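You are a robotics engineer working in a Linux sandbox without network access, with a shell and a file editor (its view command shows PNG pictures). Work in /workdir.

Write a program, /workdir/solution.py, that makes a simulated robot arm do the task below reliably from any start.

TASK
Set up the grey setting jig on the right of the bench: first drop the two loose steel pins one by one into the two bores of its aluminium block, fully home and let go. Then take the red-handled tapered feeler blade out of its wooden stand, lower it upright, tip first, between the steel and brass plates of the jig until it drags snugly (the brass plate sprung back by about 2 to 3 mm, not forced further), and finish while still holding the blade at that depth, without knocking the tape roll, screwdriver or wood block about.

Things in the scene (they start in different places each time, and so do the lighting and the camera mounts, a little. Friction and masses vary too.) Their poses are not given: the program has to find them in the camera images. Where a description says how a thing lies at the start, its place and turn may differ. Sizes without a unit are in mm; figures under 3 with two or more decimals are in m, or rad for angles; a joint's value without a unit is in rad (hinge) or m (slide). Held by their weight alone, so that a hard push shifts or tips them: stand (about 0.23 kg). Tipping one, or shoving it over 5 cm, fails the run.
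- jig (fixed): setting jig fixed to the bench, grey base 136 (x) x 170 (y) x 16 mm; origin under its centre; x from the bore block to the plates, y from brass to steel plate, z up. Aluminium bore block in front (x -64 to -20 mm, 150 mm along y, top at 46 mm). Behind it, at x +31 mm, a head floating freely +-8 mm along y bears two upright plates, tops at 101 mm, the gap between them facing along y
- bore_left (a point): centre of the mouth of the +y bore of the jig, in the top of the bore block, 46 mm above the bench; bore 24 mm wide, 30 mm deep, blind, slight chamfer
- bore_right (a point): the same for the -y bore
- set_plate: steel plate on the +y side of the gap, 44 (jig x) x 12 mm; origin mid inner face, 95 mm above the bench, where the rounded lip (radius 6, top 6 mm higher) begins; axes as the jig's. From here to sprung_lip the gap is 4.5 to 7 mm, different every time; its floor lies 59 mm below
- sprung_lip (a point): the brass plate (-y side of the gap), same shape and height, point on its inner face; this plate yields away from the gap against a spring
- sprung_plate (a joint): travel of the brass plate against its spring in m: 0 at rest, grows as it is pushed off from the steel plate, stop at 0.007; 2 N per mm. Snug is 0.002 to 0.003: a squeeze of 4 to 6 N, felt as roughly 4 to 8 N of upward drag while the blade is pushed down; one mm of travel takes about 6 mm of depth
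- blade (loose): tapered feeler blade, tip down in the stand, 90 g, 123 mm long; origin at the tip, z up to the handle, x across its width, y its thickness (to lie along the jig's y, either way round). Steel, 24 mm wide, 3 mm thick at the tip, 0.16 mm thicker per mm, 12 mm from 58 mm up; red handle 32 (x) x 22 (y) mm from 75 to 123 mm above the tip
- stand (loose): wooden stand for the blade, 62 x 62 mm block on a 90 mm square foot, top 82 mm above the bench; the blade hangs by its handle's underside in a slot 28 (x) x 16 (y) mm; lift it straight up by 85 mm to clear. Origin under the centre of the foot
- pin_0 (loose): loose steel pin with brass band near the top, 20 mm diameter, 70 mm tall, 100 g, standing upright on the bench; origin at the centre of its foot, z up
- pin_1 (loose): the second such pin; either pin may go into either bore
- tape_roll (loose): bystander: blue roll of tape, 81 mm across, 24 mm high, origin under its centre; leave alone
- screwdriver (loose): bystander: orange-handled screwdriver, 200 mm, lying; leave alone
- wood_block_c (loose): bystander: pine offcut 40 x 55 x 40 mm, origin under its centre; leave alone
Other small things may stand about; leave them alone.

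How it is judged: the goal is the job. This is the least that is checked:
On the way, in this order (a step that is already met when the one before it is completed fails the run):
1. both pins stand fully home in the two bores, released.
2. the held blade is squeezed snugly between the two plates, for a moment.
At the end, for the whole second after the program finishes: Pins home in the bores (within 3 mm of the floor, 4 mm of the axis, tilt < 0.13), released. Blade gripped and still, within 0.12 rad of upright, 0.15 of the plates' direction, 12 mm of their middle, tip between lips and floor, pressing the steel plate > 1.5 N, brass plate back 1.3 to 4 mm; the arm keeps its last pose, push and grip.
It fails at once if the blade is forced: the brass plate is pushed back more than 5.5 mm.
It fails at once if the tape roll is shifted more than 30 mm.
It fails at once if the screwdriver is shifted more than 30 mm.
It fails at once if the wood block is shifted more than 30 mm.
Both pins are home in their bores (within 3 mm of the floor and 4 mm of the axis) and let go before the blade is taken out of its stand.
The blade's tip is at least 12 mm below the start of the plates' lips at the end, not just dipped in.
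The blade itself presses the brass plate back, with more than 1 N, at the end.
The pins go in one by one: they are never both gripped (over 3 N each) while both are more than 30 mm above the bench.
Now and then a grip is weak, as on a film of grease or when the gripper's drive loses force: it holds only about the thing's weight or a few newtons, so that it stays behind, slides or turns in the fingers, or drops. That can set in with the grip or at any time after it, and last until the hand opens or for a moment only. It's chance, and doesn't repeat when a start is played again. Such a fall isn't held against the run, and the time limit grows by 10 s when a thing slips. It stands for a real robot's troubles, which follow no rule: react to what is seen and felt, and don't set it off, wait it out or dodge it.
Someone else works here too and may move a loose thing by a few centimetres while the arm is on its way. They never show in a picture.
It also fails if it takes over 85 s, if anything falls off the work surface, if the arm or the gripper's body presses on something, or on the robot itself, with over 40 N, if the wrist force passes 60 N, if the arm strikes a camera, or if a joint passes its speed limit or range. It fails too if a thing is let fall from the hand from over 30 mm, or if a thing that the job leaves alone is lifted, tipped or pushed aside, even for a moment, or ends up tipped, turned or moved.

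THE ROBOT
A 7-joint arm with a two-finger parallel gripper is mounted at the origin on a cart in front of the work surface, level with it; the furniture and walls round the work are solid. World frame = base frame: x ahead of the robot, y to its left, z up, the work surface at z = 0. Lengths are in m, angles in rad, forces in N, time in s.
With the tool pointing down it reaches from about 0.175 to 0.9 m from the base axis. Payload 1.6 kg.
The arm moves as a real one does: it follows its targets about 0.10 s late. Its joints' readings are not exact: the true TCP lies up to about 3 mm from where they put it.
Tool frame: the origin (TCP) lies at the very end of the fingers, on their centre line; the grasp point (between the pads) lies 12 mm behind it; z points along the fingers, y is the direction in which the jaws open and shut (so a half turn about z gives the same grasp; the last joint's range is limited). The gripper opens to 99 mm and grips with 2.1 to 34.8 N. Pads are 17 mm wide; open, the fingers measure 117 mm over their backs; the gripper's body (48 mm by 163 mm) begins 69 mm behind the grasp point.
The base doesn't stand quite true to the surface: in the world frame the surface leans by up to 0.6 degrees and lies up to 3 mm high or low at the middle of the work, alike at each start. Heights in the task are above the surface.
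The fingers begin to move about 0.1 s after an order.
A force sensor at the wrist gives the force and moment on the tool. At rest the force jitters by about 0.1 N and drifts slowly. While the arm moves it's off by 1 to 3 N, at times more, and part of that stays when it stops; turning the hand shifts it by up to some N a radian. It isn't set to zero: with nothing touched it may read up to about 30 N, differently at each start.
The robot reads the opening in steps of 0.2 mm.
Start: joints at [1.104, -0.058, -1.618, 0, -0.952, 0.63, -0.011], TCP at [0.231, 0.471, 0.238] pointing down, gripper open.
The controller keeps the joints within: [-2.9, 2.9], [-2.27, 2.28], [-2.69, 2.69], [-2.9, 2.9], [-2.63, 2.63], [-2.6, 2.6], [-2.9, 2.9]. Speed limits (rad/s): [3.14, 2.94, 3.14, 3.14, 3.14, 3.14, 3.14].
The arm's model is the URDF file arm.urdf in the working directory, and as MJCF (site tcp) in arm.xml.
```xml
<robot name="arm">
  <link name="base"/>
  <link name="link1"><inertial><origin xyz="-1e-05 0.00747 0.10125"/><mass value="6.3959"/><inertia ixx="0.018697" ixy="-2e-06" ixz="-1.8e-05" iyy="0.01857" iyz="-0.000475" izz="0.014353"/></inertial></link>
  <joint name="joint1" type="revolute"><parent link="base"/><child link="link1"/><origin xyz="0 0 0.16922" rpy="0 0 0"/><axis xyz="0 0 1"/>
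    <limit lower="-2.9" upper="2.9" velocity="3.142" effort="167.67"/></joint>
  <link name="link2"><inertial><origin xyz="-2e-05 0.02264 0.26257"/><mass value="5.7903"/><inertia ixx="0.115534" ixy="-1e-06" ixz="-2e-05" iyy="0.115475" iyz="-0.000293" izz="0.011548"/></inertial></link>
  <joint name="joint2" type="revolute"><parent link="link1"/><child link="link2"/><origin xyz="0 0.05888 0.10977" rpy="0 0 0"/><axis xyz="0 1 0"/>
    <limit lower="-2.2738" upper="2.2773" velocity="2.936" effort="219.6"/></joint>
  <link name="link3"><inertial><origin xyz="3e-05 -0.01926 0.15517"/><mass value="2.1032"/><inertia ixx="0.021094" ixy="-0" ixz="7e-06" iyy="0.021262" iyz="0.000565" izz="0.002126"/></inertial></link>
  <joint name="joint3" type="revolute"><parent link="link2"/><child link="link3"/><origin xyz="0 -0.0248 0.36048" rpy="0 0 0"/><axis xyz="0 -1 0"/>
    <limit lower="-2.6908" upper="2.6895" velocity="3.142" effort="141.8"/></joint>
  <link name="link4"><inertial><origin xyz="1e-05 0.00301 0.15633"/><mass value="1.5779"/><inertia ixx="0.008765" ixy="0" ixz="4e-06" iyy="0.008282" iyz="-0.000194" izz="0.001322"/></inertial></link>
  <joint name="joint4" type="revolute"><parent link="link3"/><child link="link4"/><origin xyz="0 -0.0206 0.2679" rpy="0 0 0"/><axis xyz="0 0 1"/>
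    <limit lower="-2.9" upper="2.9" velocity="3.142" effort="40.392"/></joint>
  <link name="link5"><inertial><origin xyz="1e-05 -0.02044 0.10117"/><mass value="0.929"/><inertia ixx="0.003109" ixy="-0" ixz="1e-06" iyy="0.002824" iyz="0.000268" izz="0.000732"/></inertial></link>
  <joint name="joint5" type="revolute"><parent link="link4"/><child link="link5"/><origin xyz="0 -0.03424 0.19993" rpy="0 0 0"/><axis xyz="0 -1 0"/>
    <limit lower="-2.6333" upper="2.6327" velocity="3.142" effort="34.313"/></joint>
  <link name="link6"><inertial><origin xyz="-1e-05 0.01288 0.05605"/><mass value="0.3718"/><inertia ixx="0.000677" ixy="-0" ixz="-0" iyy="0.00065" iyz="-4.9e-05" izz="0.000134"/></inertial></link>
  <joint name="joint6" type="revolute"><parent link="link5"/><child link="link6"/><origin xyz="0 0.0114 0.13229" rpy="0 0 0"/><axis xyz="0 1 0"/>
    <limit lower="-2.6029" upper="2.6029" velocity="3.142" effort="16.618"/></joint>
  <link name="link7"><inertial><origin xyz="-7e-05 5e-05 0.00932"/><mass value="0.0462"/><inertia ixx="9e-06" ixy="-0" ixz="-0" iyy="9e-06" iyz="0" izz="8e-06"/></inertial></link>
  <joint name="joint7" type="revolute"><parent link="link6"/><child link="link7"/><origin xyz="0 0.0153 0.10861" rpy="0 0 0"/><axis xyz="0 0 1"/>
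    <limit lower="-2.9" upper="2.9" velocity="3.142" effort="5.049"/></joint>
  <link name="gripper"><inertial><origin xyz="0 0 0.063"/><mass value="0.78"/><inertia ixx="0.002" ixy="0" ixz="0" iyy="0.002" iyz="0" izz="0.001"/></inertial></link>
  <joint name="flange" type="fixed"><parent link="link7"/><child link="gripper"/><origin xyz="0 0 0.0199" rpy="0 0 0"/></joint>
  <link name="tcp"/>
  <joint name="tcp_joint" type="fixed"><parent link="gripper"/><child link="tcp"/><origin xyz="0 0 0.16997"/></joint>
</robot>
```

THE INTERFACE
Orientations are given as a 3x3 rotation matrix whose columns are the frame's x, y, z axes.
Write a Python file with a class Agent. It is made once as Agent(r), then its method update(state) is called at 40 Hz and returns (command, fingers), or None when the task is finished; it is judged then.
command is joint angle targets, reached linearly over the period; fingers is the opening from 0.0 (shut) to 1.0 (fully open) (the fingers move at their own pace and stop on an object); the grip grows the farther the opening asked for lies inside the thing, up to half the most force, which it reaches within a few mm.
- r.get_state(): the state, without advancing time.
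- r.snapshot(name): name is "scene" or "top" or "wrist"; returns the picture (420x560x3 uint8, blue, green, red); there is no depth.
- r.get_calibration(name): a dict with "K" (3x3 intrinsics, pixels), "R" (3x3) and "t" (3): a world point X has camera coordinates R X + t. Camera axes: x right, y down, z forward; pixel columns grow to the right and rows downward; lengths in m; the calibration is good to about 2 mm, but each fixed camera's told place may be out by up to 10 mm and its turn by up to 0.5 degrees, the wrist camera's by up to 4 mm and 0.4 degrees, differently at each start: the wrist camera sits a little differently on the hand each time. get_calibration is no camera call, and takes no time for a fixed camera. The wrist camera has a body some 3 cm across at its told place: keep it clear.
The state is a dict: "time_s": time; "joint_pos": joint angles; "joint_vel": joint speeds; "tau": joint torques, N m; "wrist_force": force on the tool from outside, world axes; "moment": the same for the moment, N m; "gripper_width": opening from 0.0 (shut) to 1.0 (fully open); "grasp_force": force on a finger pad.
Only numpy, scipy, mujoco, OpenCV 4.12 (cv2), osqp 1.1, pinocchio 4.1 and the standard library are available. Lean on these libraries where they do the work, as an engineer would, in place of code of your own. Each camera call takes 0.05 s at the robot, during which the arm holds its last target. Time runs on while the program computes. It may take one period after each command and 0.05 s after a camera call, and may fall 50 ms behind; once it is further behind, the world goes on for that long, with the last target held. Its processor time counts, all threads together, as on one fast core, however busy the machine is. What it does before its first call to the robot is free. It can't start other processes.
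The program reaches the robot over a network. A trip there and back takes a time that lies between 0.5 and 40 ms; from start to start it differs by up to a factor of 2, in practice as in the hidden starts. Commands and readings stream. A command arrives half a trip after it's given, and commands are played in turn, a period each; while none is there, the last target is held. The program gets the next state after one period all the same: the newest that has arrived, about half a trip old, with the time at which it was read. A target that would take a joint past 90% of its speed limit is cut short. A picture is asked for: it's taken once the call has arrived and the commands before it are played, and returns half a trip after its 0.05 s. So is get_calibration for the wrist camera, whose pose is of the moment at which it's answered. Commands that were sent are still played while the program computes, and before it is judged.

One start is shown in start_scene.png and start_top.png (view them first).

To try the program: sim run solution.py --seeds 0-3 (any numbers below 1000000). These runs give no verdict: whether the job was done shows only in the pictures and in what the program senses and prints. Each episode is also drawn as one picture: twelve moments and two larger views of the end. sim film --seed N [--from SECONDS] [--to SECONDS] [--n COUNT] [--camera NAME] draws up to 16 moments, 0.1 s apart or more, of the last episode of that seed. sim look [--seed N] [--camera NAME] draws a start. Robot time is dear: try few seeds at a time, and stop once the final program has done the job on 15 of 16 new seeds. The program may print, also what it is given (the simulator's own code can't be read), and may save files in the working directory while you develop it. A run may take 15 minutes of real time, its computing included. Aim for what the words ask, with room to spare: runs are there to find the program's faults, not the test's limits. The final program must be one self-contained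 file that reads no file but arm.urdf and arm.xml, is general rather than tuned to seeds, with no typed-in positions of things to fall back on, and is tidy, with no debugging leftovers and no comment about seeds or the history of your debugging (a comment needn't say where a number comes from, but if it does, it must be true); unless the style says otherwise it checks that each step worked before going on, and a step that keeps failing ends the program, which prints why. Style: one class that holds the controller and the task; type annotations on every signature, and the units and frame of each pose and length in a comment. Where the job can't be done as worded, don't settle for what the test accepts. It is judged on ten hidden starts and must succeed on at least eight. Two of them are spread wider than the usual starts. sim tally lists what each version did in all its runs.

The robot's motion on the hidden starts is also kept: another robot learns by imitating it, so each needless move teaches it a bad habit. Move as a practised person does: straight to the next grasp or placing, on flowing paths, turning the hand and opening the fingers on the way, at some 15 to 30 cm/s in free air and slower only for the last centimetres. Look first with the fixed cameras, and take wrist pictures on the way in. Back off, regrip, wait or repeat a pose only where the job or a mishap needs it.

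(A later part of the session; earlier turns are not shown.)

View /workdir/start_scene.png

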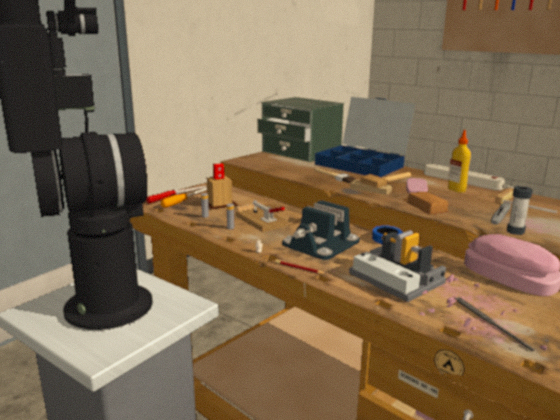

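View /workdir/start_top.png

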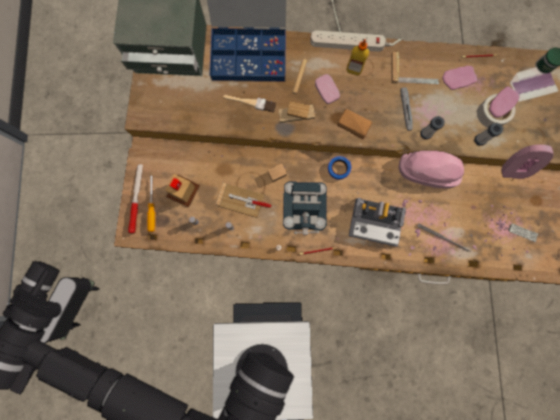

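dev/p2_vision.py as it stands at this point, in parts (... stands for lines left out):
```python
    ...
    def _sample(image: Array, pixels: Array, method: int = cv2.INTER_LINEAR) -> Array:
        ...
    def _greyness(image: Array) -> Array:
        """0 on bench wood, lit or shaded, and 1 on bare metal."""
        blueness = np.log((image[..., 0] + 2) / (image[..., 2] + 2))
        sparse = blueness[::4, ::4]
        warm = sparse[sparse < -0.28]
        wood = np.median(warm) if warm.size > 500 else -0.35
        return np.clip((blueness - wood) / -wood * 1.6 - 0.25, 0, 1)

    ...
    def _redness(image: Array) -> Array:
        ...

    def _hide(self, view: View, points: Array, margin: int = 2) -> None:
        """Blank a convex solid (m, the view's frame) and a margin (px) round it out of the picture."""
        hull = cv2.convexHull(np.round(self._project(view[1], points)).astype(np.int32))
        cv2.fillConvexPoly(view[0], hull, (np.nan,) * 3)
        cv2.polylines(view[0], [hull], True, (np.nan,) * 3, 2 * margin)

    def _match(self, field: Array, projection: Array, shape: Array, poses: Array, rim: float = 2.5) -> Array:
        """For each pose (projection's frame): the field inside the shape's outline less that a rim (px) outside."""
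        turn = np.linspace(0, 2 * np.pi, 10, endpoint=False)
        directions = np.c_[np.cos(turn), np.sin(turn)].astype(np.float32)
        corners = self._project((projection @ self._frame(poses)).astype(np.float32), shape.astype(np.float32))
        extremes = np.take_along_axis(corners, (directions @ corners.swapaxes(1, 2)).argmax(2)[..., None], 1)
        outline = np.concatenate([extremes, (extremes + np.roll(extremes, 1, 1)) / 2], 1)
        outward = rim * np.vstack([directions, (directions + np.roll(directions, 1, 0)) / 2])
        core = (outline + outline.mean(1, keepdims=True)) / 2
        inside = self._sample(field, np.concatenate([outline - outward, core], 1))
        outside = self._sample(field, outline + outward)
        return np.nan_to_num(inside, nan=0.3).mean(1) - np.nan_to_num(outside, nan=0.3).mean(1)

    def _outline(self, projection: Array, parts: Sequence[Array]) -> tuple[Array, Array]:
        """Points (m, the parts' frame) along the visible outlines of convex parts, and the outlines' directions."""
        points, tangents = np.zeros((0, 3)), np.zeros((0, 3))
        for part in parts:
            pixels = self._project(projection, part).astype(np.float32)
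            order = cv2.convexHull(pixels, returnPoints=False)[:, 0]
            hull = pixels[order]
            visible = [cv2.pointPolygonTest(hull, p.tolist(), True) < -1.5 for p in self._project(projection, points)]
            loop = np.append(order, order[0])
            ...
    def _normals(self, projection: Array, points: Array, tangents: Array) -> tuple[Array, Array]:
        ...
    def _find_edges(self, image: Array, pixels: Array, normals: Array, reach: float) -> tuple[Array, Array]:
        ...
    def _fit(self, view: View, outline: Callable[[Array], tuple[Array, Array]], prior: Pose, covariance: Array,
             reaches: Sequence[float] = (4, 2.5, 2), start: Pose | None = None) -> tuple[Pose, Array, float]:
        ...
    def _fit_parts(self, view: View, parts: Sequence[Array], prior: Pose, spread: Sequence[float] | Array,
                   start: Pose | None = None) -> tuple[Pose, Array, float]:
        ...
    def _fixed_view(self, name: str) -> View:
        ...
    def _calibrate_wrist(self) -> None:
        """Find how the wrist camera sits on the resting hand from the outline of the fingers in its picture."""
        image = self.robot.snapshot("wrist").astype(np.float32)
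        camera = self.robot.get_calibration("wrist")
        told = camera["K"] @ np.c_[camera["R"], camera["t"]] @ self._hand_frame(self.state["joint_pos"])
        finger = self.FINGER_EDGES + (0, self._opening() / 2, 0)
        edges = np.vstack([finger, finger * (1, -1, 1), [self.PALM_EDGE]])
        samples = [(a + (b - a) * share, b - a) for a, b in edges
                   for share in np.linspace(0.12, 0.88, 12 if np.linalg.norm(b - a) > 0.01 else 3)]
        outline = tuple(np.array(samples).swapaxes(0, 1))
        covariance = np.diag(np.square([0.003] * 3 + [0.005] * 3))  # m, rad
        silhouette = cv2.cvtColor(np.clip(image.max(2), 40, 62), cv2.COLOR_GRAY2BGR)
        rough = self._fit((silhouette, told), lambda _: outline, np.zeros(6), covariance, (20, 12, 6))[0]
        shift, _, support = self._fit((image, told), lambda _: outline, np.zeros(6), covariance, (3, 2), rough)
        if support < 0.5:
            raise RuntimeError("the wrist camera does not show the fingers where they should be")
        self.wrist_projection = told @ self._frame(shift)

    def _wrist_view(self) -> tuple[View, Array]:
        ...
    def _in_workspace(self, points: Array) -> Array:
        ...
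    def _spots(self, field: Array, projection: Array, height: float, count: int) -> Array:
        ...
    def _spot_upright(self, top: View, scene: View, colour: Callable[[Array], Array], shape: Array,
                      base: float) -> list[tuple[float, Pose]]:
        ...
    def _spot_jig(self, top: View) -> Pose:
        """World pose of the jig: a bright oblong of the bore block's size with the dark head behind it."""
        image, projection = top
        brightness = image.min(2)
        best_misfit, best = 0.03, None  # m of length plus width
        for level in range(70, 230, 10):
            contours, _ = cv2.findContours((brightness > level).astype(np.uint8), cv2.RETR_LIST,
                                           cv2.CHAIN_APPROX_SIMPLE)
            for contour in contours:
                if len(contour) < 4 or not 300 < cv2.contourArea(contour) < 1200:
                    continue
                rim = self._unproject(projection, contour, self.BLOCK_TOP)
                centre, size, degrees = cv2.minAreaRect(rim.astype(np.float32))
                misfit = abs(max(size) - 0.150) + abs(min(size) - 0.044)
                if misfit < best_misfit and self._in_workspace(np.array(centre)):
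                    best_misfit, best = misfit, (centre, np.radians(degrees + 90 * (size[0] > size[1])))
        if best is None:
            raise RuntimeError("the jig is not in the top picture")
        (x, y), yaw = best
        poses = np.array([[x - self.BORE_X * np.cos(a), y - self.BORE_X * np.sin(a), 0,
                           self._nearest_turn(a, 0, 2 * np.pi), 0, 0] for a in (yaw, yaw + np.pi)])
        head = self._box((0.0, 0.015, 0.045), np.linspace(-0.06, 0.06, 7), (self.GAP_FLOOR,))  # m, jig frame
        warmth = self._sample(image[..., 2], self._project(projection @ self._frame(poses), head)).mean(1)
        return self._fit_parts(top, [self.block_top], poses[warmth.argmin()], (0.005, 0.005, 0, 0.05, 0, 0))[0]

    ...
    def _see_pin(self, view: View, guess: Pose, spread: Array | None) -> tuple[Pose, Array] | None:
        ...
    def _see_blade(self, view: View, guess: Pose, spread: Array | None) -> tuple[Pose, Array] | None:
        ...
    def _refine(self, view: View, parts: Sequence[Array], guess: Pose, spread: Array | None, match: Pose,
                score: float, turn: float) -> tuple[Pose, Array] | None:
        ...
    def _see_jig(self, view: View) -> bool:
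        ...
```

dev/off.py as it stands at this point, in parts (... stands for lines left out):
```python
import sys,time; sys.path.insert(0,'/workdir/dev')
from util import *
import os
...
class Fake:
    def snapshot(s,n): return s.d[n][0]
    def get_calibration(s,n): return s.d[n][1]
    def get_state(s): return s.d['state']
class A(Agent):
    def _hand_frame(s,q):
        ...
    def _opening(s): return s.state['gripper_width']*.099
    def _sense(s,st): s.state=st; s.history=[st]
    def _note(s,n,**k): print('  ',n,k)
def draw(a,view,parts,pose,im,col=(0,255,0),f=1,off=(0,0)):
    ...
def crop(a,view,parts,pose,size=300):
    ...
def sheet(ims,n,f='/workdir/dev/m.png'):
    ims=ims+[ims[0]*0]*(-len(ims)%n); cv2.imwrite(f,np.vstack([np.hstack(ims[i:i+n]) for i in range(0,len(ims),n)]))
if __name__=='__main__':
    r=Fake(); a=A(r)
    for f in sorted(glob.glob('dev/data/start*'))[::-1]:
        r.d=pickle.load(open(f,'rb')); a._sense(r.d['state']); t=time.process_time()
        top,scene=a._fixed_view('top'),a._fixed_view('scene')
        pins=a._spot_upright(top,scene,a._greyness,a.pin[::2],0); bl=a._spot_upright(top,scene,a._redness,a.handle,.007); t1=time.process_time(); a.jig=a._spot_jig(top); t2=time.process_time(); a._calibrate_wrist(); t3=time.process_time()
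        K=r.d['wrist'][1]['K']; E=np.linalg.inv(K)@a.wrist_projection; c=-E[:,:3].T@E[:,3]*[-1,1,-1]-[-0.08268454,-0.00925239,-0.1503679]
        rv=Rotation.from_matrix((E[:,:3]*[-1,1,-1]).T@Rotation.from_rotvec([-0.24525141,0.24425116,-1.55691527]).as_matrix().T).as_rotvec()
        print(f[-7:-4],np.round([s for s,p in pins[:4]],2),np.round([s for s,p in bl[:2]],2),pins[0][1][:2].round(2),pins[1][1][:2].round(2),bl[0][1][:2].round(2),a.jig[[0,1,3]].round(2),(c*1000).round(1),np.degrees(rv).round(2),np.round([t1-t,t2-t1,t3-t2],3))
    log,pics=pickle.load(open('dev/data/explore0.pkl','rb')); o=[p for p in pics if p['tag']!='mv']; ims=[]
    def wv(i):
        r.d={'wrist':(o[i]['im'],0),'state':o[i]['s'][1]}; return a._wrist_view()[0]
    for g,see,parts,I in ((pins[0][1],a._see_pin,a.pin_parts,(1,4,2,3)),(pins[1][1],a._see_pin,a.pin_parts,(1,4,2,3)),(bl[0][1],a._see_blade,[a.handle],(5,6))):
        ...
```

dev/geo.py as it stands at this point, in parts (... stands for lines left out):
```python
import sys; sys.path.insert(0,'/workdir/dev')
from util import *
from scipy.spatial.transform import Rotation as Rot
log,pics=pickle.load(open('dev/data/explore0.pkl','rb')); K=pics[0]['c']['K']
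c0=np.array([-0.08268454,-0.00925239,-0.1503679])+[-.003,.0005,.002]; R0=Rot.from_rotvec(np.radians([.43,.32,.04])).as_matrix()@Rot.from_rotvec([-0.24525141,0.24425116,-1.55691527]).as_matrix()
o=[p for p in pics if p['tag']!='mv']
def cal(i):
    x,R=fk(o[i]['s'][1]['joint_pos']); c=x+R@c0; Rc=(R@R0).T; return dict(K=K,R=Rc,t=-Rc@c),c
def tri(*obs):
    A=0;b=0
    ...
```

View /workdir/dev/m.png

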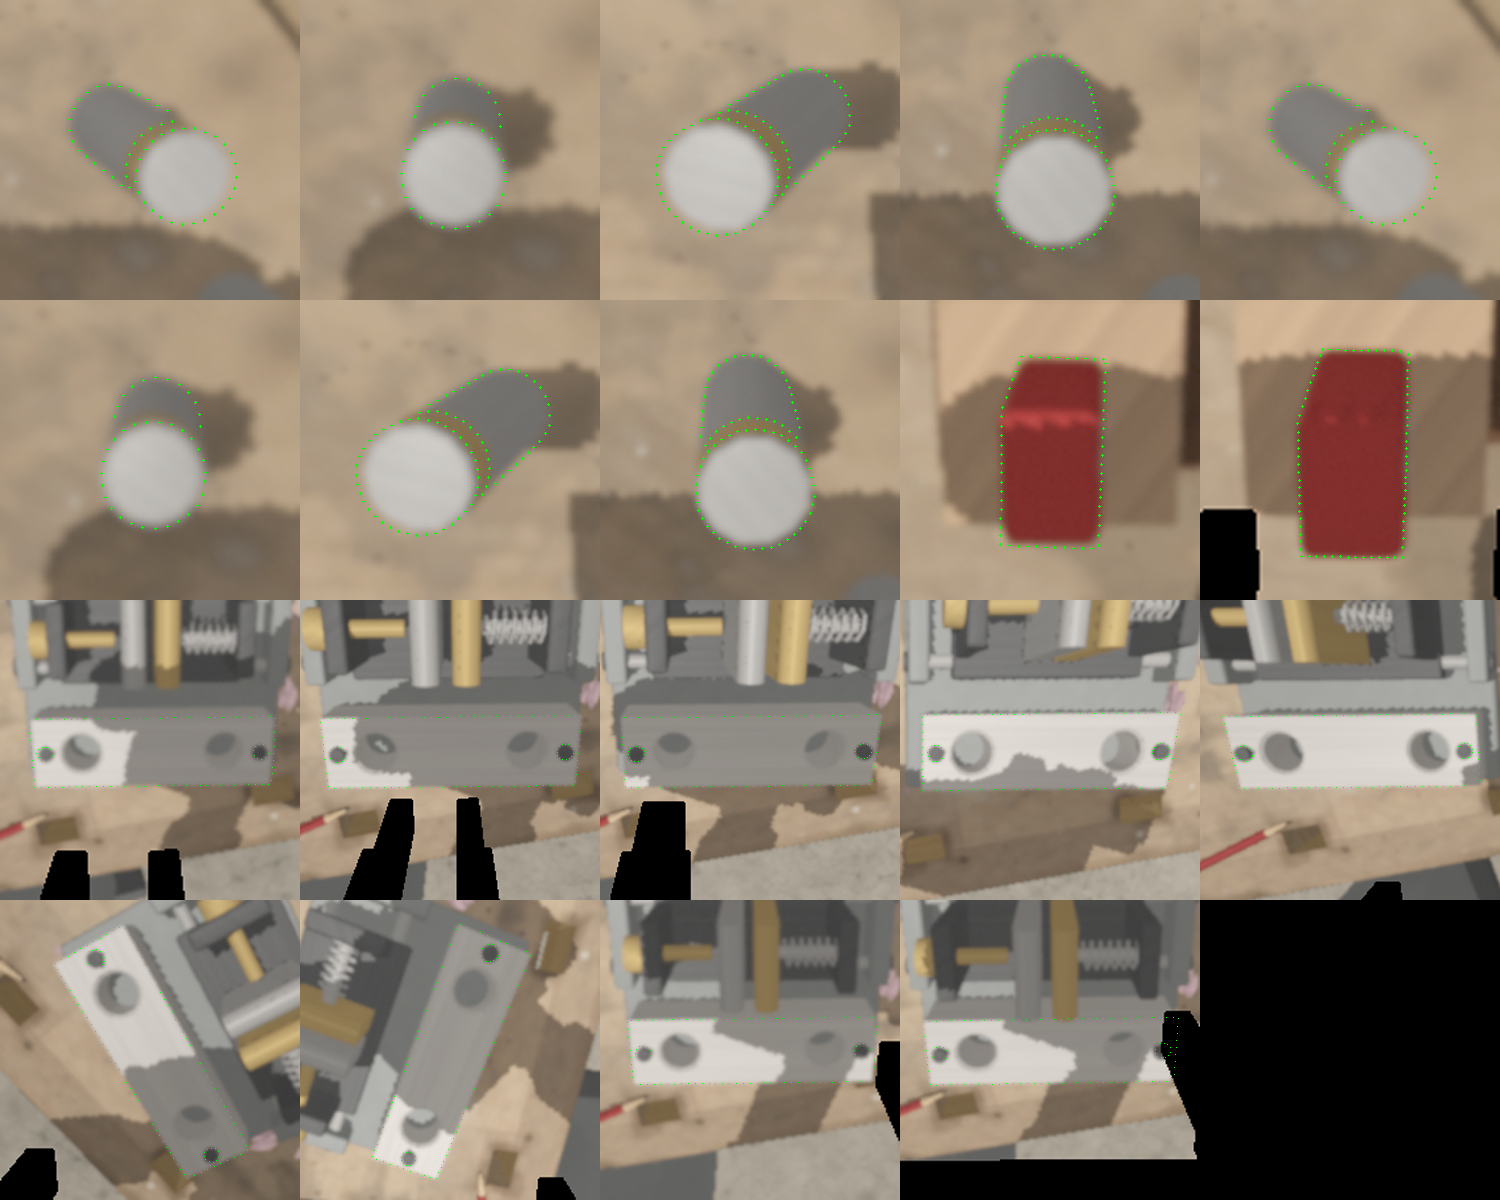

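```bash
cd /workdir; cat > dev/t.py <<'E'
from off import *
r=Fake(); a=A(r); ims=[]
for s in (1,4,8,10,15,17):
    r.d=pickle.load(open(f'dev/data/start_{s:03d}.pkl','rb'))
    top,scene=a._fixed_view('top'),a._fixed_view('scene')
    for im,(x,y) in ((top[0],(150,150)),(cv2.GaussianBlur(scene[0],(0,0),.8),(160,150))):
        g=a._greyness(im); ims+= [cv2.resize(z[y:y+110,x:x+150].astype('u1'),None,fx=3,fy=3,interpolation=cv2.INTER_CUBIC) for z in (im,np.dstack([g*255]*3))]
sheet(ims,4)
E
python3 dev/t.py
```

View /workdir/dev/m.png

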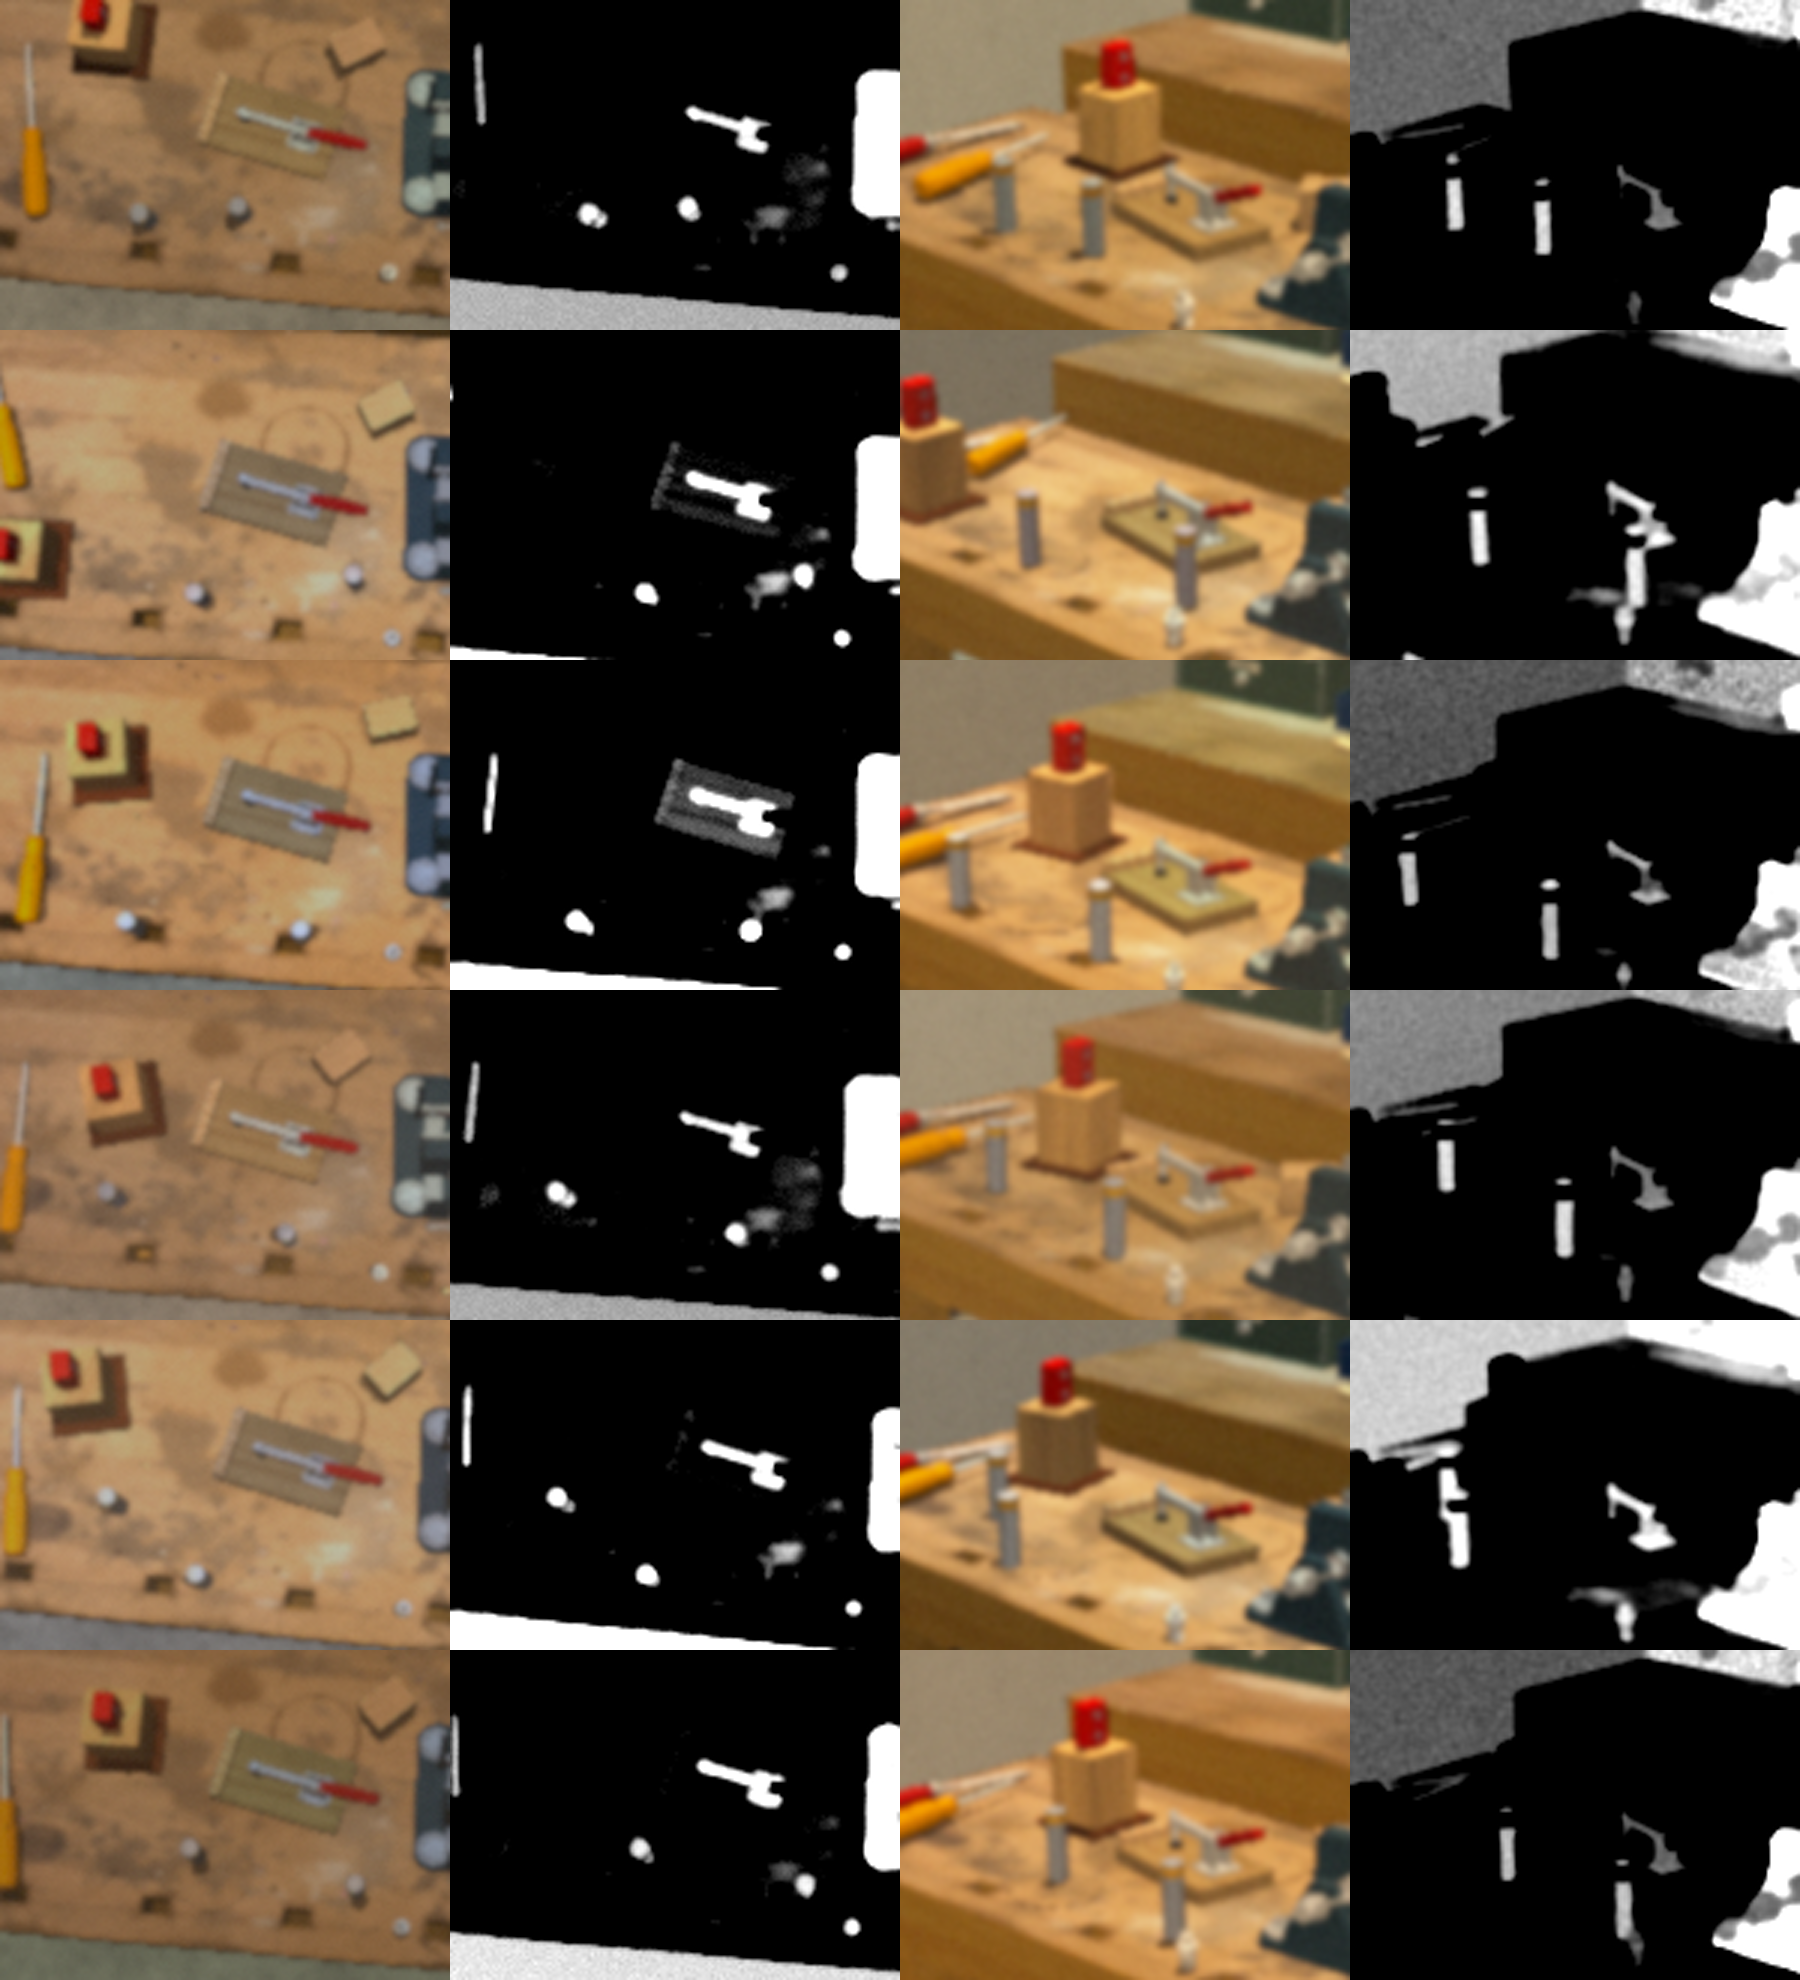

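```bash
cd /workdir; cat > dev/ed.py <<'E'
import re
def method(f,name,new):
    s=open(f).read()
    m=re.search(r'(    @staticmethod\n)?    def '+name+r'\(.*?(?=^    (def |@|# ---)|\Z)',s,re.S|re.M); assert m,name
    open(f,'w').write(s[:m.start()]+(new.strip('\n')+'\n\n' if new else '')+s[m.end():])
def rep(f,*pairs):
    s=open(f).read()
    for a,b in zip(pairs[::2],pairs[1::2]):
        assert s.count(a)==1,(s.count(a),a); s=s.replace(a,b)
    open(f,'w').write(s)
E
cd dev; python3 - <<'E'
from ed import *
f='p2_vision.py'
method(f,'_match','''
    def _match(self, field: Array, projection: Array, shape: Array, poses: Array, rim: float = 2.5) -> Array:
        """For each pose (projection's frame): the field inside the shape's outline less that a rim (px) outside."""
        turn = np.linspace(0, 2 * np.pi, 12, endpoint=False) + 0.25
        directions = np.c_[np.cos(turn), np.sin(turn)].astype(np.float32)
        corners = self._project((projection @ self._frame(poses)).astype(np.float32), shape.astype(np.float32))
        extremes = np.take_along_axis(corners, (directions @ corners.swapaxes(1, 2)).argmax(2)[..., None], 1)
        sides = np.roll(extremes, -1, 1) - extremes
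        outline = np.concatenate([extremes + 0.25 * sides, extremes + 0.75 * sides], 1)
        sides = np.tile(sides, (1, 2, 1))
        length = np.hypot(sides[..., 0], sides[..., 1]) + 1e-6
        outward = sides[..., ::-1] * np.float32([rim, -rim]) / length[..., None]
        core = (outline + outline.mean(1, keepdims=True)) / 2
        middle, inner, outer = (np.nan_to_num(self._sample(field, pixels), nan=0.3)
                                for pixels in (core, outline - outward, outline + outward))
        return np.average((middle + inner) / 2 - outer, 1, length)
''')
method(f,'_spot_upright','''
    def _spot_upright(self, top: View, scene: View, colour: Callable[[Array], Array], whole: Array,
                      flank: Array, slack: float) -> list[tuple[float, Pose, Pose]]:
        """Where both fixed cameras show an upright thing: score and world pose by each camera, best first.

        whole and flank are its shapes from above and from the side; the cameras may disagree by slack (m).
        """
        from_top, from_side = colour(top[0]), colour(cv2.GaussianBlur(scene[0], (0, 0), 0.7))
        found = []
        for x, y in self._spots(from_top, top[1], whole[:, 2].max() - 0.02, 16):
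            poses = self._grid(np.array([x, y, 0, 0, 0, 0]), {0: (0.008, 0.002), 1: (0.008, 0.002)})
            top_scores = self._match(from_top, top[1], whole, poses, 2).clip(0)
            pose = poses[top_scores.argmax()]
            poses = self._grid(pose, {1: (slack, 0.003), 2: (0.6 * slack, 0.004)})
            side_scores = self._match(from_side, scene[1], flank, poses, 2)
            found.append((top_scores.max() * side_scores.max(), pose, poses[side_scores.argmax()]))
        found.sort(key=lambda entry: -entry[0])
        return [entry for i, entry in enumerate(found)
                if all(np.linalg.norm(entry[1] - better[1]) > 0.02 for better in found[:i])]

    def _survey(self, top: View, scene: View) -> tuple[Pose, list[Pose]]:
        """World poses of the blade in its stand and of what looks like upright pins, likeliest first."""
        hang = self.STAND_TOP - self.HANDLE_SPAN[0]  # m, height of the tip above the bench
        handle = self.handle + (0, 0, hang)
        blades = self._spot_upright(top, scene, self._redness, handle, handle, 0.036)
        if not blades or blades[0][0] < 0.15:
            raise RuntimeError("the blade's handle is not in the fixed cameras' pictures")
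        _, blade, from_side = blades[0]
        aligned = scene[0], scene[1] @ self._frame(from_side - blade)
        pins = self._spot_upright(top, aligned, self._greyness, self.pin[::2], self.pin_parts[0][::2], 0.013)
        self._note("survey", blade=np.round([b[0] for b in blades[:2]], 2), off=(from_side - blade)[1:3], pins=np.round([p[0] for p in pins[:4]], 2), at=np.round([p[1][:2] for p in pins[:3]], 2).tolist())
        return blade + (0, 0, hang, 0, 0, 0), [pose for score, pose, _ in pins if score > 0.1]
''')
rep(f,"return np.clip((blueness - wood) / -wood * 1.6 - 0.25, 0, 1)","return np.clip(np.minimum((wood - blueness) / wood * 1.6 - 0.25, (0.55 - blueness) * 4), 0, 1)",
"not 300 < cv2.contourArea(contour) < 1200:","not 300 < -cv2.contourArea(contour, oriented=True) < 1200:  # px, bright inside",
"[0.003] * 3 + [0.005] * 3","[0.005] * 3 + [0.015] * 3")
rep('off.py',"pins=a._spot_upright(top,scene,a._greyness,a.pin[::2],0); bl=a._spot_upright(top,scene,a._redness,a.handle,.007);","bl,pins=a._survey(top,scene);",
"np.round([s for s,p in pins[:4]],2),np.round([s for s,p in bl[:2]],2),pins[0][1][:2].round(2),pins[1][1][:2].round(2),bl[0][1][:2].round(2)","bl[:2].round(2)",
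"((pins[0][1],a","((pins[0],a","(pins[1][1],a","(pins[1],a","(bl[0][1],a","(bl,a")
E
cd ..; OMP_NUM_THREADS=1 python3 dev/off.py | cut -c1-200 | head -56
```

```text
   survey {'blade': array([0.89, 0.09], dtype=float32), 'off': array([-0.003,  0.008]), 'pins': array([0.51, 0.43, 0.42, 0.28], dtype=float32), 'at': [[0.43, -0.01], [0.48, 0.17], [0.39, -0.06]]}
017 [0.62 0.25] [ 0.47 -0.36 -0.08] [ 1.3 -1.7  3.3] [ 0.01  0.42 -0.4 ] [0.038 0.021 0.014]
   survey {'blade': array([0.73, 0.07], dtype=float32), 'off': array([0.   , 0.008]), 'pins': array([0.79, 0.72, 0.37, 0.34], dtype=float32), 'at': [[0.47, 0.09], [0.57, 0.21], [0.39, -0.07]]}
016 [0.66 0.25] [ 0.46 -0.4  -0.09] [-2.6 -1.9  3. ] [ 0.04  0.18 -0.18] [0.037 0.023 0.014]
   survey {'blade': array([0.75, 0.05], dtype=float32), 'off': array([-0.018,  0.008]), 'pins': array([0.81, 0.51, 0.45, 0.34], dtype=float32), 'at': [[0.43, 0.17], [0.52, 0.27], [0.54, 0.04]]}
015 [0.65 0.31] [ 0.53 -0.39 -0.27] [ 0.6 -4.6  3. ] [ 0.23 -0.02 -0.08] [0.031 0.023 0.014]
   survey {'blade': array([0.85, 0.08], dtype=float32), 'off': array([0.   , 0.012]), 'pins': array([0.83, 0.82, 0.38, 0.36], dtype=float32), 'at': [[0.43, 0.16], [0.42, 0.1], [0.55, 0.04]]}
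014 [0.6  0.28] [ 0.47 -0.38  0.22] [-2.8  0.3  1.7] [ 0.32  0.42 -0.18] [0.034 0.024 0.014]
   survey {'blade': array([0.73, 0.04], dtype=float32), 'off': array([0.003, 0.004]), 'pins': array([0.78, 0.57, 0.48, 0.37], dtype=float32), 'at': [[0.47, 0.11], [0.51, 0.15], [0.55, 0.04]]}
013 [0.57 0.28] [ 0.45 -0.41 -0.15] [-1.2  0.4  2.9] [-0.12  0.44 -0.16] [0.033 0.023 0.014]
   survey {'blade': array([0.43, 0.04], dtype=float32), 'off': array([-0.009,  0.004]), 'pins': array([0.84, 0.8 , 0.46, 0.37], dtype=float32), 'at': [[0.43, 0.14], [0.48, 0.07], [0.55, 0.04]]}
012 [0.51 0.25] [ 0.52 -0.4  -0.2 ] [ 0.3 -0.9  3.2] [ 0.27  0.41 -0.27] [0.036 0.023 0.014]
   survey {'blade': array([0.89, 0.03], dtype=float32), 'off': array([-0.003, -0.004]), 'pins': array([0.9 , 0.88, 0.48, 0.24], dtype=float32), 'at': [[0.49, 0.23], [0.43, 0.04], [0.54, 0.03]]}
011 [0.63 0.29] [ 0.42 -0.39 -0.28] [-4.3 -0.1 -0.4] [-0.05  0.4  -0.25] [0.036 0.022 0.014]
   survey {'blade': array([0.9, 0.1], dtype=float32), 'off': array([-0.003,  0.016]), 'pins': array([0.68, 0.68, 0.23, 0.16], dtype=float32), 'at': [[0.49, 0.24], [0.44, 0.04], [0.54, 0.04]]}
010 [0.6  0.23] [ 0.42 -0.38 -0.22] [-3.3 -3.4 -0.9] [0.35 0.33 0.01] [0.035 0.023 0.014]
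   survey {'blade': array([0.87, 0.06], dtype=float32), 'off': array([0.018, 0.008]), 'pins': array([0.83, 0.8 , 0.42, 0.4 ], dtype=float32), 'at': [[0.48, 0.11], [0.48, 0.18], [0.56, 0.04]]}
009 [0.69 0.25] [ 0.53 -0.37  0.16] [-1.5  0.1  2.4] [-0.    0.65 -0.06] [0.034 0.022 0.013]
   survey {'blade': array([0.91, 0.1 ], dtype=float32), 'off': array([-0.003,  0.012]), 'pins': array([0.57, 0.51, 0.17, 0.16], dtype=float32), 'at': [[0.44, 0.23], [0.42, 0.03], [0.53, -0.46]]}
008 [0.63 0.26] [ 0.47 -0.4   0.16] [-1.9 -3.1  1.7] [-0.14  0.32 -0.18] [0.034 0.023 0.014]
   survey {'blade': array([0.84, 0.03], dtype=float32), 'off': array([0., 0.]), 'pins': array([0.61, 0.57, 0.37, 0.36], dtype=float32), 'at': [[0.46, 0.12], [0.47, 0.05], [0.4, -0.06]]}
007 [0.63 0.29] [ 0.52 -0.43 -0.17] [-0.8 -2.6  1.5] [0.11 0.2  0.08] [0.035 0.022 0.013]
   survey {'blade': array([0.79, 0.1 ], dtype=float32), 'off': array([0.012, 0.012]), 'pins': array([0.86, 0.77, 0.4 , 0.37], dtype=float32), 'at': [[0.44, 0.11], [0.46, 0.04], [0.54, 0.03]]}
006 [0.68 0.23] [ 0.53 -0.44 -0.07] [-0.9  0.1  3.7] [0.26 0.3  0.03] [0.031 0.022 0.014]
   survey {'blade': array([0.77, 0.04], dtype=float32), 'off': array([ 0.006, -0.004]), 'pins': array([0.72, 0.68, 0.53, 0.26], dtype=float32), 'at': [[0.45, -0.03], [0.4, 0.14], [0.39, -0.06]]}
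005 [0.64 0.29] [ 0.45 -0.4  -0.14] [ 1.8 -0.6 -1.2] [-0.02  0.31 -0.13] [0.035 0.023 0.014]
   survey {'blade': array([0.91, 0.51], dtype=float32), 'off': array([0.009, 0.   ]), 'pins': array([0.75, 0.63, 0.3 , 0.26], dtype=float32), 'at': [[0.44, 0.15], [0.46, -0.02], [0.39, -0.06]]}
004 [0.49 0.34] [ 0.44 -0.38 -0.26] [-0.  -1.3 -2.6] [0.19 0.17 0.14] [0.036 0.023 0.014]
   survey {'blade': array([0.87, 0.04], dtype=float32), 'off': array([0.015, 0.   ]), 'pins': array([0.87, 0.83, 0.43, 0.35], dtype=float32), 'at': [[0.48, 0.06], [0.47, 0.25], [0.54, 0.02]]}
003 [0.63 0.24] [ 0.47 -0.39  0.1 ] [-0.3 -0.4  2.4] [ 0.37  0.19 -0.15] [0.035 0.023 0.013]
   survey {'blade': array([0.84, 0.04], dtype=float32), 'off': array([0.015, 0.   ]), 'pins': array([0.88, 0.82, 0.45, 0.24], dtype=float32), 'at': [[0.5, 0.11], [0.51, 0.18], [0.55, 0.04]]}
002 [0.67 0.23] [ 0.46 -0.38 -0.24] [-4.3 -0.6  0.5] [-0.05  0.53 -0.33] [0.035 0.023 0.013]
   survey {'blade': array([0.93, 0.07], dtype=float32), 'off': array([-0.021,  0.008]), 'pins': array([0.61, 0.6 , 0.26, 0.26], dtype=float32), 'at': [[0.46, 0.22], [0.46, 0.11], [0.48, -0.36]]}
001 [0.67 0.26] [ 0.43 -0.4   0.27] [-2.3 -3.5  1.4] [ 0.35  0.25 -0.  ] [0.034 0.021 0.013]
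   survey {'blade': array([0.83, 0.06], dtype=float32), 'off': array([0.   , 0.008]), 'pins': array([0.81, 0.8 , 0.46, 0.27], dtype=float32), 'at': [[0.5, 0.13], [0.47, 0.07], [0.56, 0.04]]}
000 [0.65 0.23] [ 0.47 -0.37 -0.3 ] [-2.8  0.7  2. ] [ 0.44  0.2  -0.04] [0.034 0.023 0.013]
   refine {'score': np.float32(0.9192271), 'support': np.float64(0.7857142857142857), 'pose': array([ 0.4912,  0.124 , -0.002 , -0.    , -0.    , -0.    ]), 'sd': array([0.0002, 0.0009, 0.0027, 0.    
0.013069584999999995
   refine {'score': np.float32(0.9230563), 'support': np.float64(1.0), 'pose': array([ 0.4911,  0.1244, -0.0015, -0.    , -0.    , -0.    ]), 'sd': array([0.0003, 0.0003, 0.0015, 0.    ])}
0.00814712300000009
   refine {'score': np.float32(0.8431027), 'support': np.float64(0.6506024096385542), 'pose': array([ 0.491 ,  0.125 , -0.0011, -0.    , -0.    ,  0.    ]), 'sd': array([0.0002, 0.0003, 0.0011, 0.    
0.0077922829999999
   refine {'score': np.float32(0.8314656), 'support': np.float64(0.65), 'pose': array([ 0.4911,  0.1242, -0.0006,  0.    , -0.    , -0.    ]), 'sd': array([0.0002, 0.0002, 0.0008, 0.    ])}
0.007671032999999827
   refine {'score': np.float32(0.92095584), 'support': np.float64(0.8035714285714286), 'pose': array([ 0.4912,  0.124 , -0.0021, -0.    , -0.    , -0.    ]), 'sd': array([0.0002, 0.0009, 0.0027, 0.   
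0.007435912999999905
   refine {'score': np.float32(0.9227325), 'support': np.float64(1.0), 'pose': array([ 0.4911,  0.1244, -0.0015, -0.    , -0.    , -0.    ]), 'sd': array([0.0003, 0.0003, 0.0015, 0.    ])}
0.0074752529999999595
   refine {'score': np.float32(0.8444502), 'support': np.float64(0.6506024096385542), 'pose': array([ 0.491 ,  0.125 , -0.0011, -0.    , -0.    , -0.    ]), 'sd': array([0.0002, 0.0003, 0.0011, 0.    
0.007847403000000197
   refine {'score': np.float32(0.83176064), 'support': np.float64(0.65), 'pose': array([ 0.4911,  0.1242, -0.0006,  0.    , -0.    , -0.    ]), 'sd': array([0.0002, 0.0002, 0.0008, 0.    ])}
0.007714113000000022
   refine {'score': np.float32(0.931215), 'support': np.float64(0.6065573770491803), 'pose': array([0.6379, 0.226 , 0.0005, 0.2622, 0.    , 0.    ]), 'sd': array([0.001 , 0.0002, 0.0023, 0.0185])}
0.007501832999999847
   refine {'score': np.float32(0.9584267), 'support': np.float64(0.922077922077922), 'pose': array([ 0.6355,  0.2257, -0.0031,  0.2784, -0.    ,  0.    ]), 'sd': array([0.0006, 0.0001, 0.0011, 0.0111]
0.007900522999999993
```

```bash
cd /workdir/dev; python3 - <<'E'
from ed import *
f='p2_vision.py'
rep(f,"np.minimum((wood - blueness) / wood * 1.6 - 0.25, (0.55 - blueness) * 4), 0, 1)","np.minimum((wood - blueness) / wood * 1.2 - 0.1, (0.55 - blueness) * 4), 0, 1.2)",
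'''and 1 on bare metal''','''and about 1 on bare metal''')
method(f,'_spots','''
    def _spots(self, field: Array, projection: Array, height: float) -> Array:
        """x, y (m, world, taken at z = height) of the small separate spots in a field of the top picture."""
        centres = []
        for level in (0.5, 0.8):
            _, _, stats, found = cv2.connectedComponentsWithStats((field > level).astype(np.uint8))
            centres += list(found[(stats[:, cv2.CC_STAT_AREA] > 12) & (stats[:, 2:4].max(1) < 22)])  # px
        points = self._unproject(projection, np.array(centres), height) if centres else np.zeros((0, 2))
        return points[self._in_workspace(points)]
''')
rep(f,"whole[:, 2].max() - 0.02, 16)","whole[:, 2].max() - 0.02)")
method(f,'_see_pin','''
    def _see_pins(self, view: View, guess: Pose) -> list[tuple[float, Pose]]:
        """Scores and rough world poses of what looks like upright pins round the guess, nearest first."""
        grey = self._greyness(view[0])
        poses = self._grid(guess, {0: (0.08, 0.005), 1: (0.08, 0.005)})
        scores = self._match(grey, view[1], self.pin[::2], poses)
        found = []
        while scores.max() > 0.25 and len(found) < 4:
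            peak = poses[scores.argmax()]
            scores[np.linalg.norm(poses - peak, axis=1) < 0.021] = 0
            close = self._grid(peak, {0: (0.0045, 0.0015), 1: (0.0045, 0.0015)})
            close_scores = self._match(grey, view[1], self.pin[::2], close, 2)
            found.append((close_scores.max(), close[close_scores.argmax()]))
        return sorted(found, key=lambda entry: np.linalg.norm(entry[1] - guess))
''')
E
cat > t.py <<'E'
from off import *
r=Fake(); a=A(r); ims=[]
for f in sorted(glob.glob('dev/data/start*'))[::-1]:
    r.d=pickle.load(open(f,'rb')); a._sense(r.d['state'])
    bl,pins=a._survey(a._fixed_view('top'),a._fixed_view('scene'))
a._calibrate_wrist()
log,pics=pickle.load(open('dev/data/explore0.pkl','rb')); o=[p for p in pics if p['tag']!='mv']; ims=[]
for i in (1,4,2,3):
    r.d={'wrist':(o[i]['im'],0),'state':o[i]['s'][1]}; v=a._wrist_view()[0]
    for g in ([.47,.07,0,0,0,0],[.39,-.06,0,0,0,0]):
        print(i)
        for s,p in a._see_pins(v,np.array(g)): a._refine(v,a.pin_parts,p,None,p,s,0)
E
cd ..; python3 dev/t.py | sed 's/, dtype=float32//g; s/array//g'| cut -c1-170
```

```text
   survey {'blade': ([0.87, 0.09]), 'off': ([-0.003,  0.008]), 'pins': ([0.37, 0.32, 0.31, 0.14]), 'at': [[0.43, -0.01], [0.47, 0.17], [0.38, -0.06]]}
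   survey {'blade': ([0.73, 0.06]), 'off': ([0.   , 0.008]), 'pins': ([0.62, 0.54, 0.32, 0.1 ]), 'at': [[0.47, 0.09], [0.57, 0.21], [0.39, -0.07]]}
   survey {'blade': ([0.76, 0.05]), 'off': ([-0.018,  0.008]), 'pins': ([0.74, 0.43, 0.26, 0.17]), 'at': [[0.43, 0.17], [0.52, 0.27], [0.39, -0.06]]}
   survey {'blade': ([0.85, 0.07]), 'off': ([0.   , 0.012]), 'pins': ([0.63, 0.63, 0.28, 0.17]), 'at': [[0.43, 0.16], [0.42, 0.1], [0.55, 0.04]]}
   survey {'blade': ([0.74, 0.03]), 'off': ([0.003, 0.004]), 'pins': ([0.67, 0.46, 0.31, 0.09]), 'at': [[0.48, 0.11], [0.5, 0.15], [0.4, -0.06]]}
   survey {'blade': ([0.43, 0.04]), 'off': ([-0.009,  0.004]), 'pins': ([0.81, 0.8 , 0.3 , 0.02]), 'at': [[0.48, 0.07], [0.43, 0.15], [0.39, -0.06]]}
   survey {'blade': ([0.89, 0.03]), 'off': ([-0.003, -0.004]), 'pins': ([0.69, 0.67, 0.15, 0.04]), 'at': [[0.49, 0.23], [0.44, 0.04], [0.38, -0.06]]}
   survey {'blade': ([0.89, 0.08]), 'off': ([-0.003,  0.016]), 'pins': ([0.53, 0.51, 0.19, 0.12]), 'at': [[0.44, 0.04], [0.49, 0.24], [0.54, 0.04]]}
   survey {'blade': ([0.86, 0.05]), 'off': ([0.018, 0.008]), 'pins': ([0.73, 0.65, 0.3 , 0.06]), 'at': [[0.48, 0.11], [0.48, 0.18], [0.4, -0.06]]}
   survey {'blade': ([0.91, 0.05]), 'off': ([-0.003,  0.012]), 'pins': ([0.57, 0.53, 0.14, 0.09]), 'at': [[0.44, 0.22], [0.42, 0.03], [0.39, -0.07]]}
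   survey {'blade': ([0.85, 0.03]), 'off': ([0., 0.]), 'pins': ([0.48, 0.44, 0.29, 0.08]), 'at': [[0.46, 0.12], [0.47, 0.05], [0.4, -0.06]]}
   survey {'blade': ([0.8 , 0.09]), 'off': ([0.012, 0.012]), 'pins': ([0.83, 0.73, 0.3 , 0.12]), 'at': [[0.44, 0.12], [0.46, 0.04], [0.4, -0.07]]}
   survey {'blade': ([0.77, 0.02]), 'off': ([ 0.006, -0.004]), 'pins': ([0.68, 0.67, 0.45, 0.11]), 'at': [[0.45, -0.03], [0.4, 0.14], [0.39, -0.06]]}
   survey {'blade': ([0.91, 0.06]), 'off': ([0.009, 0.   ]), 'pins': ([0.64, 0.52, 0.29, 0.07]), 'at': [[0.44, 0.15], [0.45, -0.02], [0.39, -0.06]]}
   survey {'blade': ([0.88, 0.04]), 'off': ([0.015, 0.   ]), 'pins': ([0.7 , 0.63, 0.29, 0.03]), 'at': [[0.48, 0.06], [0.47, 0.25], [0.4, -0.07]]}
   survey {'blade': ([0.84, 0.04]), 'off': ([0.018, 0.   ]), 'pins': ([0.69, 0.63, 0.19, 0.05]), 'at': [[0.5, 0.11], [0.51, 0.18], [0.4, -0.06]]}
   survey {'blade': ([0.93, 0.08]), 'off': ([-0.018,  0.008]), 'pins': ([0.46, 0.45, 0.06, 0.04]), 'at': [[0.46, 0.11], [0.46, 0.22], [0.39, -0.05]]}
   survey {'blade': ([0.84, 0.06]), 'off': ([0.   , 0.008]), 'pins': ([0.62, 0.62, 0.33, 0.18]), 'at': [[0.5, 0.12], [0.47, 0.07], [0.56, 0.03]]}
1
   refine {'score': np.float32(0.56923854), 'support': np.float64(0.746031746031746), 'pose': ([ 0.465 ,  0.0665, -0.0002, -0.    , -0.    ,  0.    ]), 'sd': ([0.0004, 0.
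   refine {'score': np.float32(0.42099658), 'support': np.float64(0.2336120134915471), 'pose': ([ 0.4696,  0.0877, -0.0001,  0.    , -0.    ,  0.    ]), 'sd': ([0.0005, 0
   refine {'score': np.float32(0.79536307), 'support': np.float64(0.7857142857142857), 'pose': ([ 0.4912,  0.124 , -0.0021, -0.    , -0.    , -0.    ]), 'sd': ([0.0002, 0
   refine {'score': np.float32(0.40805796), 'support': np.float64(0.21943786753514327), 'pose': ([ 0.5518,  0.0473, -0.    ,  0.    , -0.    ,  0.    ]), 'sd': ([0.0007, 
1
   refine {'score': np.float32(0.26980212), 'support': np.float64(0.2652345458684435), 'pose': ([ 0.3973, -0.0623,  0.0001, -0.    ,  0.    ,  0.    ]), 'sd': ([0.0009, 0
   refine {'score': np.float32(0.24552487), 'support': np.float64(0.2259052793184916), 'pose': ([ 0.408 , -0.0281, -0.0001, -0.    ,  0.    ,  0.    ]), 'sd': ([0.001 , 0
   refine {'score': np.float32(0.49903813), 'support': np.float64(0.392611480137598), 'pose': ([ 0.4719, -0.1044, -0.0003,  0.    ,  0.    ,  0.    ]), 'sd': ([0.0004, 0.
   refine {'score': np.float32(0.5471458), 'support': np.float64(0.5412923049869123), 'pose': ([ 0.4697, -0.1301,  0.    ,  0.    ,  0.    ,  0.    ]), 'sd': ([0.0004, 0.
4
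   refine {'score': np.float32(0.74869144), 'support': np.float64(0.7358490566037735), 'pose': ([ 0.4651,  0.0664, -0.0005, -0.    , -0.    ,  0.    ]), 'sd': ([0.0007, 0
   refine {'score': np.float32(0.34372112), 'support': np.float64(0.34090141272390456), 'pose': ([ 0.4772,  0.0769, -0.0008, -0.    ,  0.    , -0.    ]), 'sd': ([0.0007, 
   refine {'score': np.float32(0.7820339), 'support': np.float64(1.0), 'pose': ([ 0.491 ,  0.1244, -0.0016, -0.    ,  0.    , -0.    ]), 'sd': ([0.0005, 0.0003, 0.0026, 0
   refine {'score': np.float32(0.4014405), 'support': np.float64(0.31603753484844976), 'pose': ([ 0.5467,  0.0356, -0.0005,  0.    , -0.    , -0.    ]), 'sd': ([0.0003, 0
4
   refine {'score': np.float32(0.40142107), 'support': np.float64(0.17766005828597656), 'pose': ([ 0.4711, -0.1162, -0.0003, -0.    ,  0.    ,  0.    ]), 'sd': ([0.0009, 
   refine {'score': np.float32(0.48170406), 'support': np.float64(0.2442194268626825), 'pose': ([ 0.4662, -0.1397,  0.    , -0.    ,  0.    ,  0.    ]), 'sd': ([0.0008, 0
2
   refine {'score': np.float32(0.8242646), 'support': np.float64(0.6986301369863014), 'pose': ([ 0.4641,  0.0665, -0.0029,  0.    , -0.    ,  0.    ]), 'sd': ([0.0007, 0.
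   refine {'score': np.float32(0.6906004), 'support': np.float64(0.725), 'pose': ([ 0.4904,  0.126 , -0.005 , -0.    , -0.    ,  0.    ]), 'sd': ([0.0004, 0.0005, 0.0018,
   refine {'score': np.float32(0.270869), 'support': np.float64(0.197772079478236), 'pose': ([ 0.4762,  0.1427,  0.0003, -0.    , -0.    , -0.    ]), 'sd': ([0.0008, 0.00
   refine {'score': np.float32(0.32038856), 'support': np.float64(0.34356343624955515), 'pose': ([ 0.5473,  0.0386,  0.0014,  0.    , -0.    ,  0.    ]), 'sd': ([0.0003, 
2
   refine {'score': np.float32(0.36324292), 'support': np.float64(0.052814181470950704), 'pose': ([ 0.3654, -0.0019, -0.0002, -0.    ,  0.    ,  0.    ]), 'sd': ([0.0023,
   refine {'score': np.float32(0.28856957), 'support': np.float64(0.03089137417346734), 'pose': ([ 0.3482, -0.0078, -0.0003,  0.    ,  0.    ,  0.    ]), 'sd': ([0.0035, 
   refine {'score': np.float32(0.41921255), 'support': np.float64(0.1186720082133221), 'pose': ([ 0.4733, -0.1051, -0.0005,  0.    ,  0.    ,  0.    ]), 'sd': ([0.0008, 0
   refine {'score': np.float32(0.6185704), 'support': np.float64(0.12112145369317773), 'pose': ([ 0.4662, -0.133 ,  0.001 , -0.    ,  0.    ,  0.    ]), 'sd': ([0.0009, 0
3
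   refine {'score': np.float32(0.5169602), 'support': np.float64(0.4426229508196721), 'pose': ([ 0.4676,  0.07  , -0.0003,  0.    , -0.    , -0.    ]), 'sd': ([0.0009, 0.
   refine {'score': np.float32(0.57772326), 'support': np.float64(0.3518869494562182), 'pose': ([ 0.4893,  0.1228,  0.0008, -0.    , -0.    , -0.    ]), 'sd': ([0.0006, 0
   refine {'score': np.float32(0.47504678), 'support': np.float64(0.2440830975343096), 'pose': ([ 0.5505,  0.0406, -0.002 ,  0.    ,  0.    , -0.    ]), 'sd': ([0.0002, 0
   refine {'score': np.float32(0.50618446), 'support': np.float64(0.02129073865992173), 'pose': ([ 0.3833,  0.1082,  0.0001, -0.    , -0.    , -0.    ]), 'sd': ([0.0036, 
3
```

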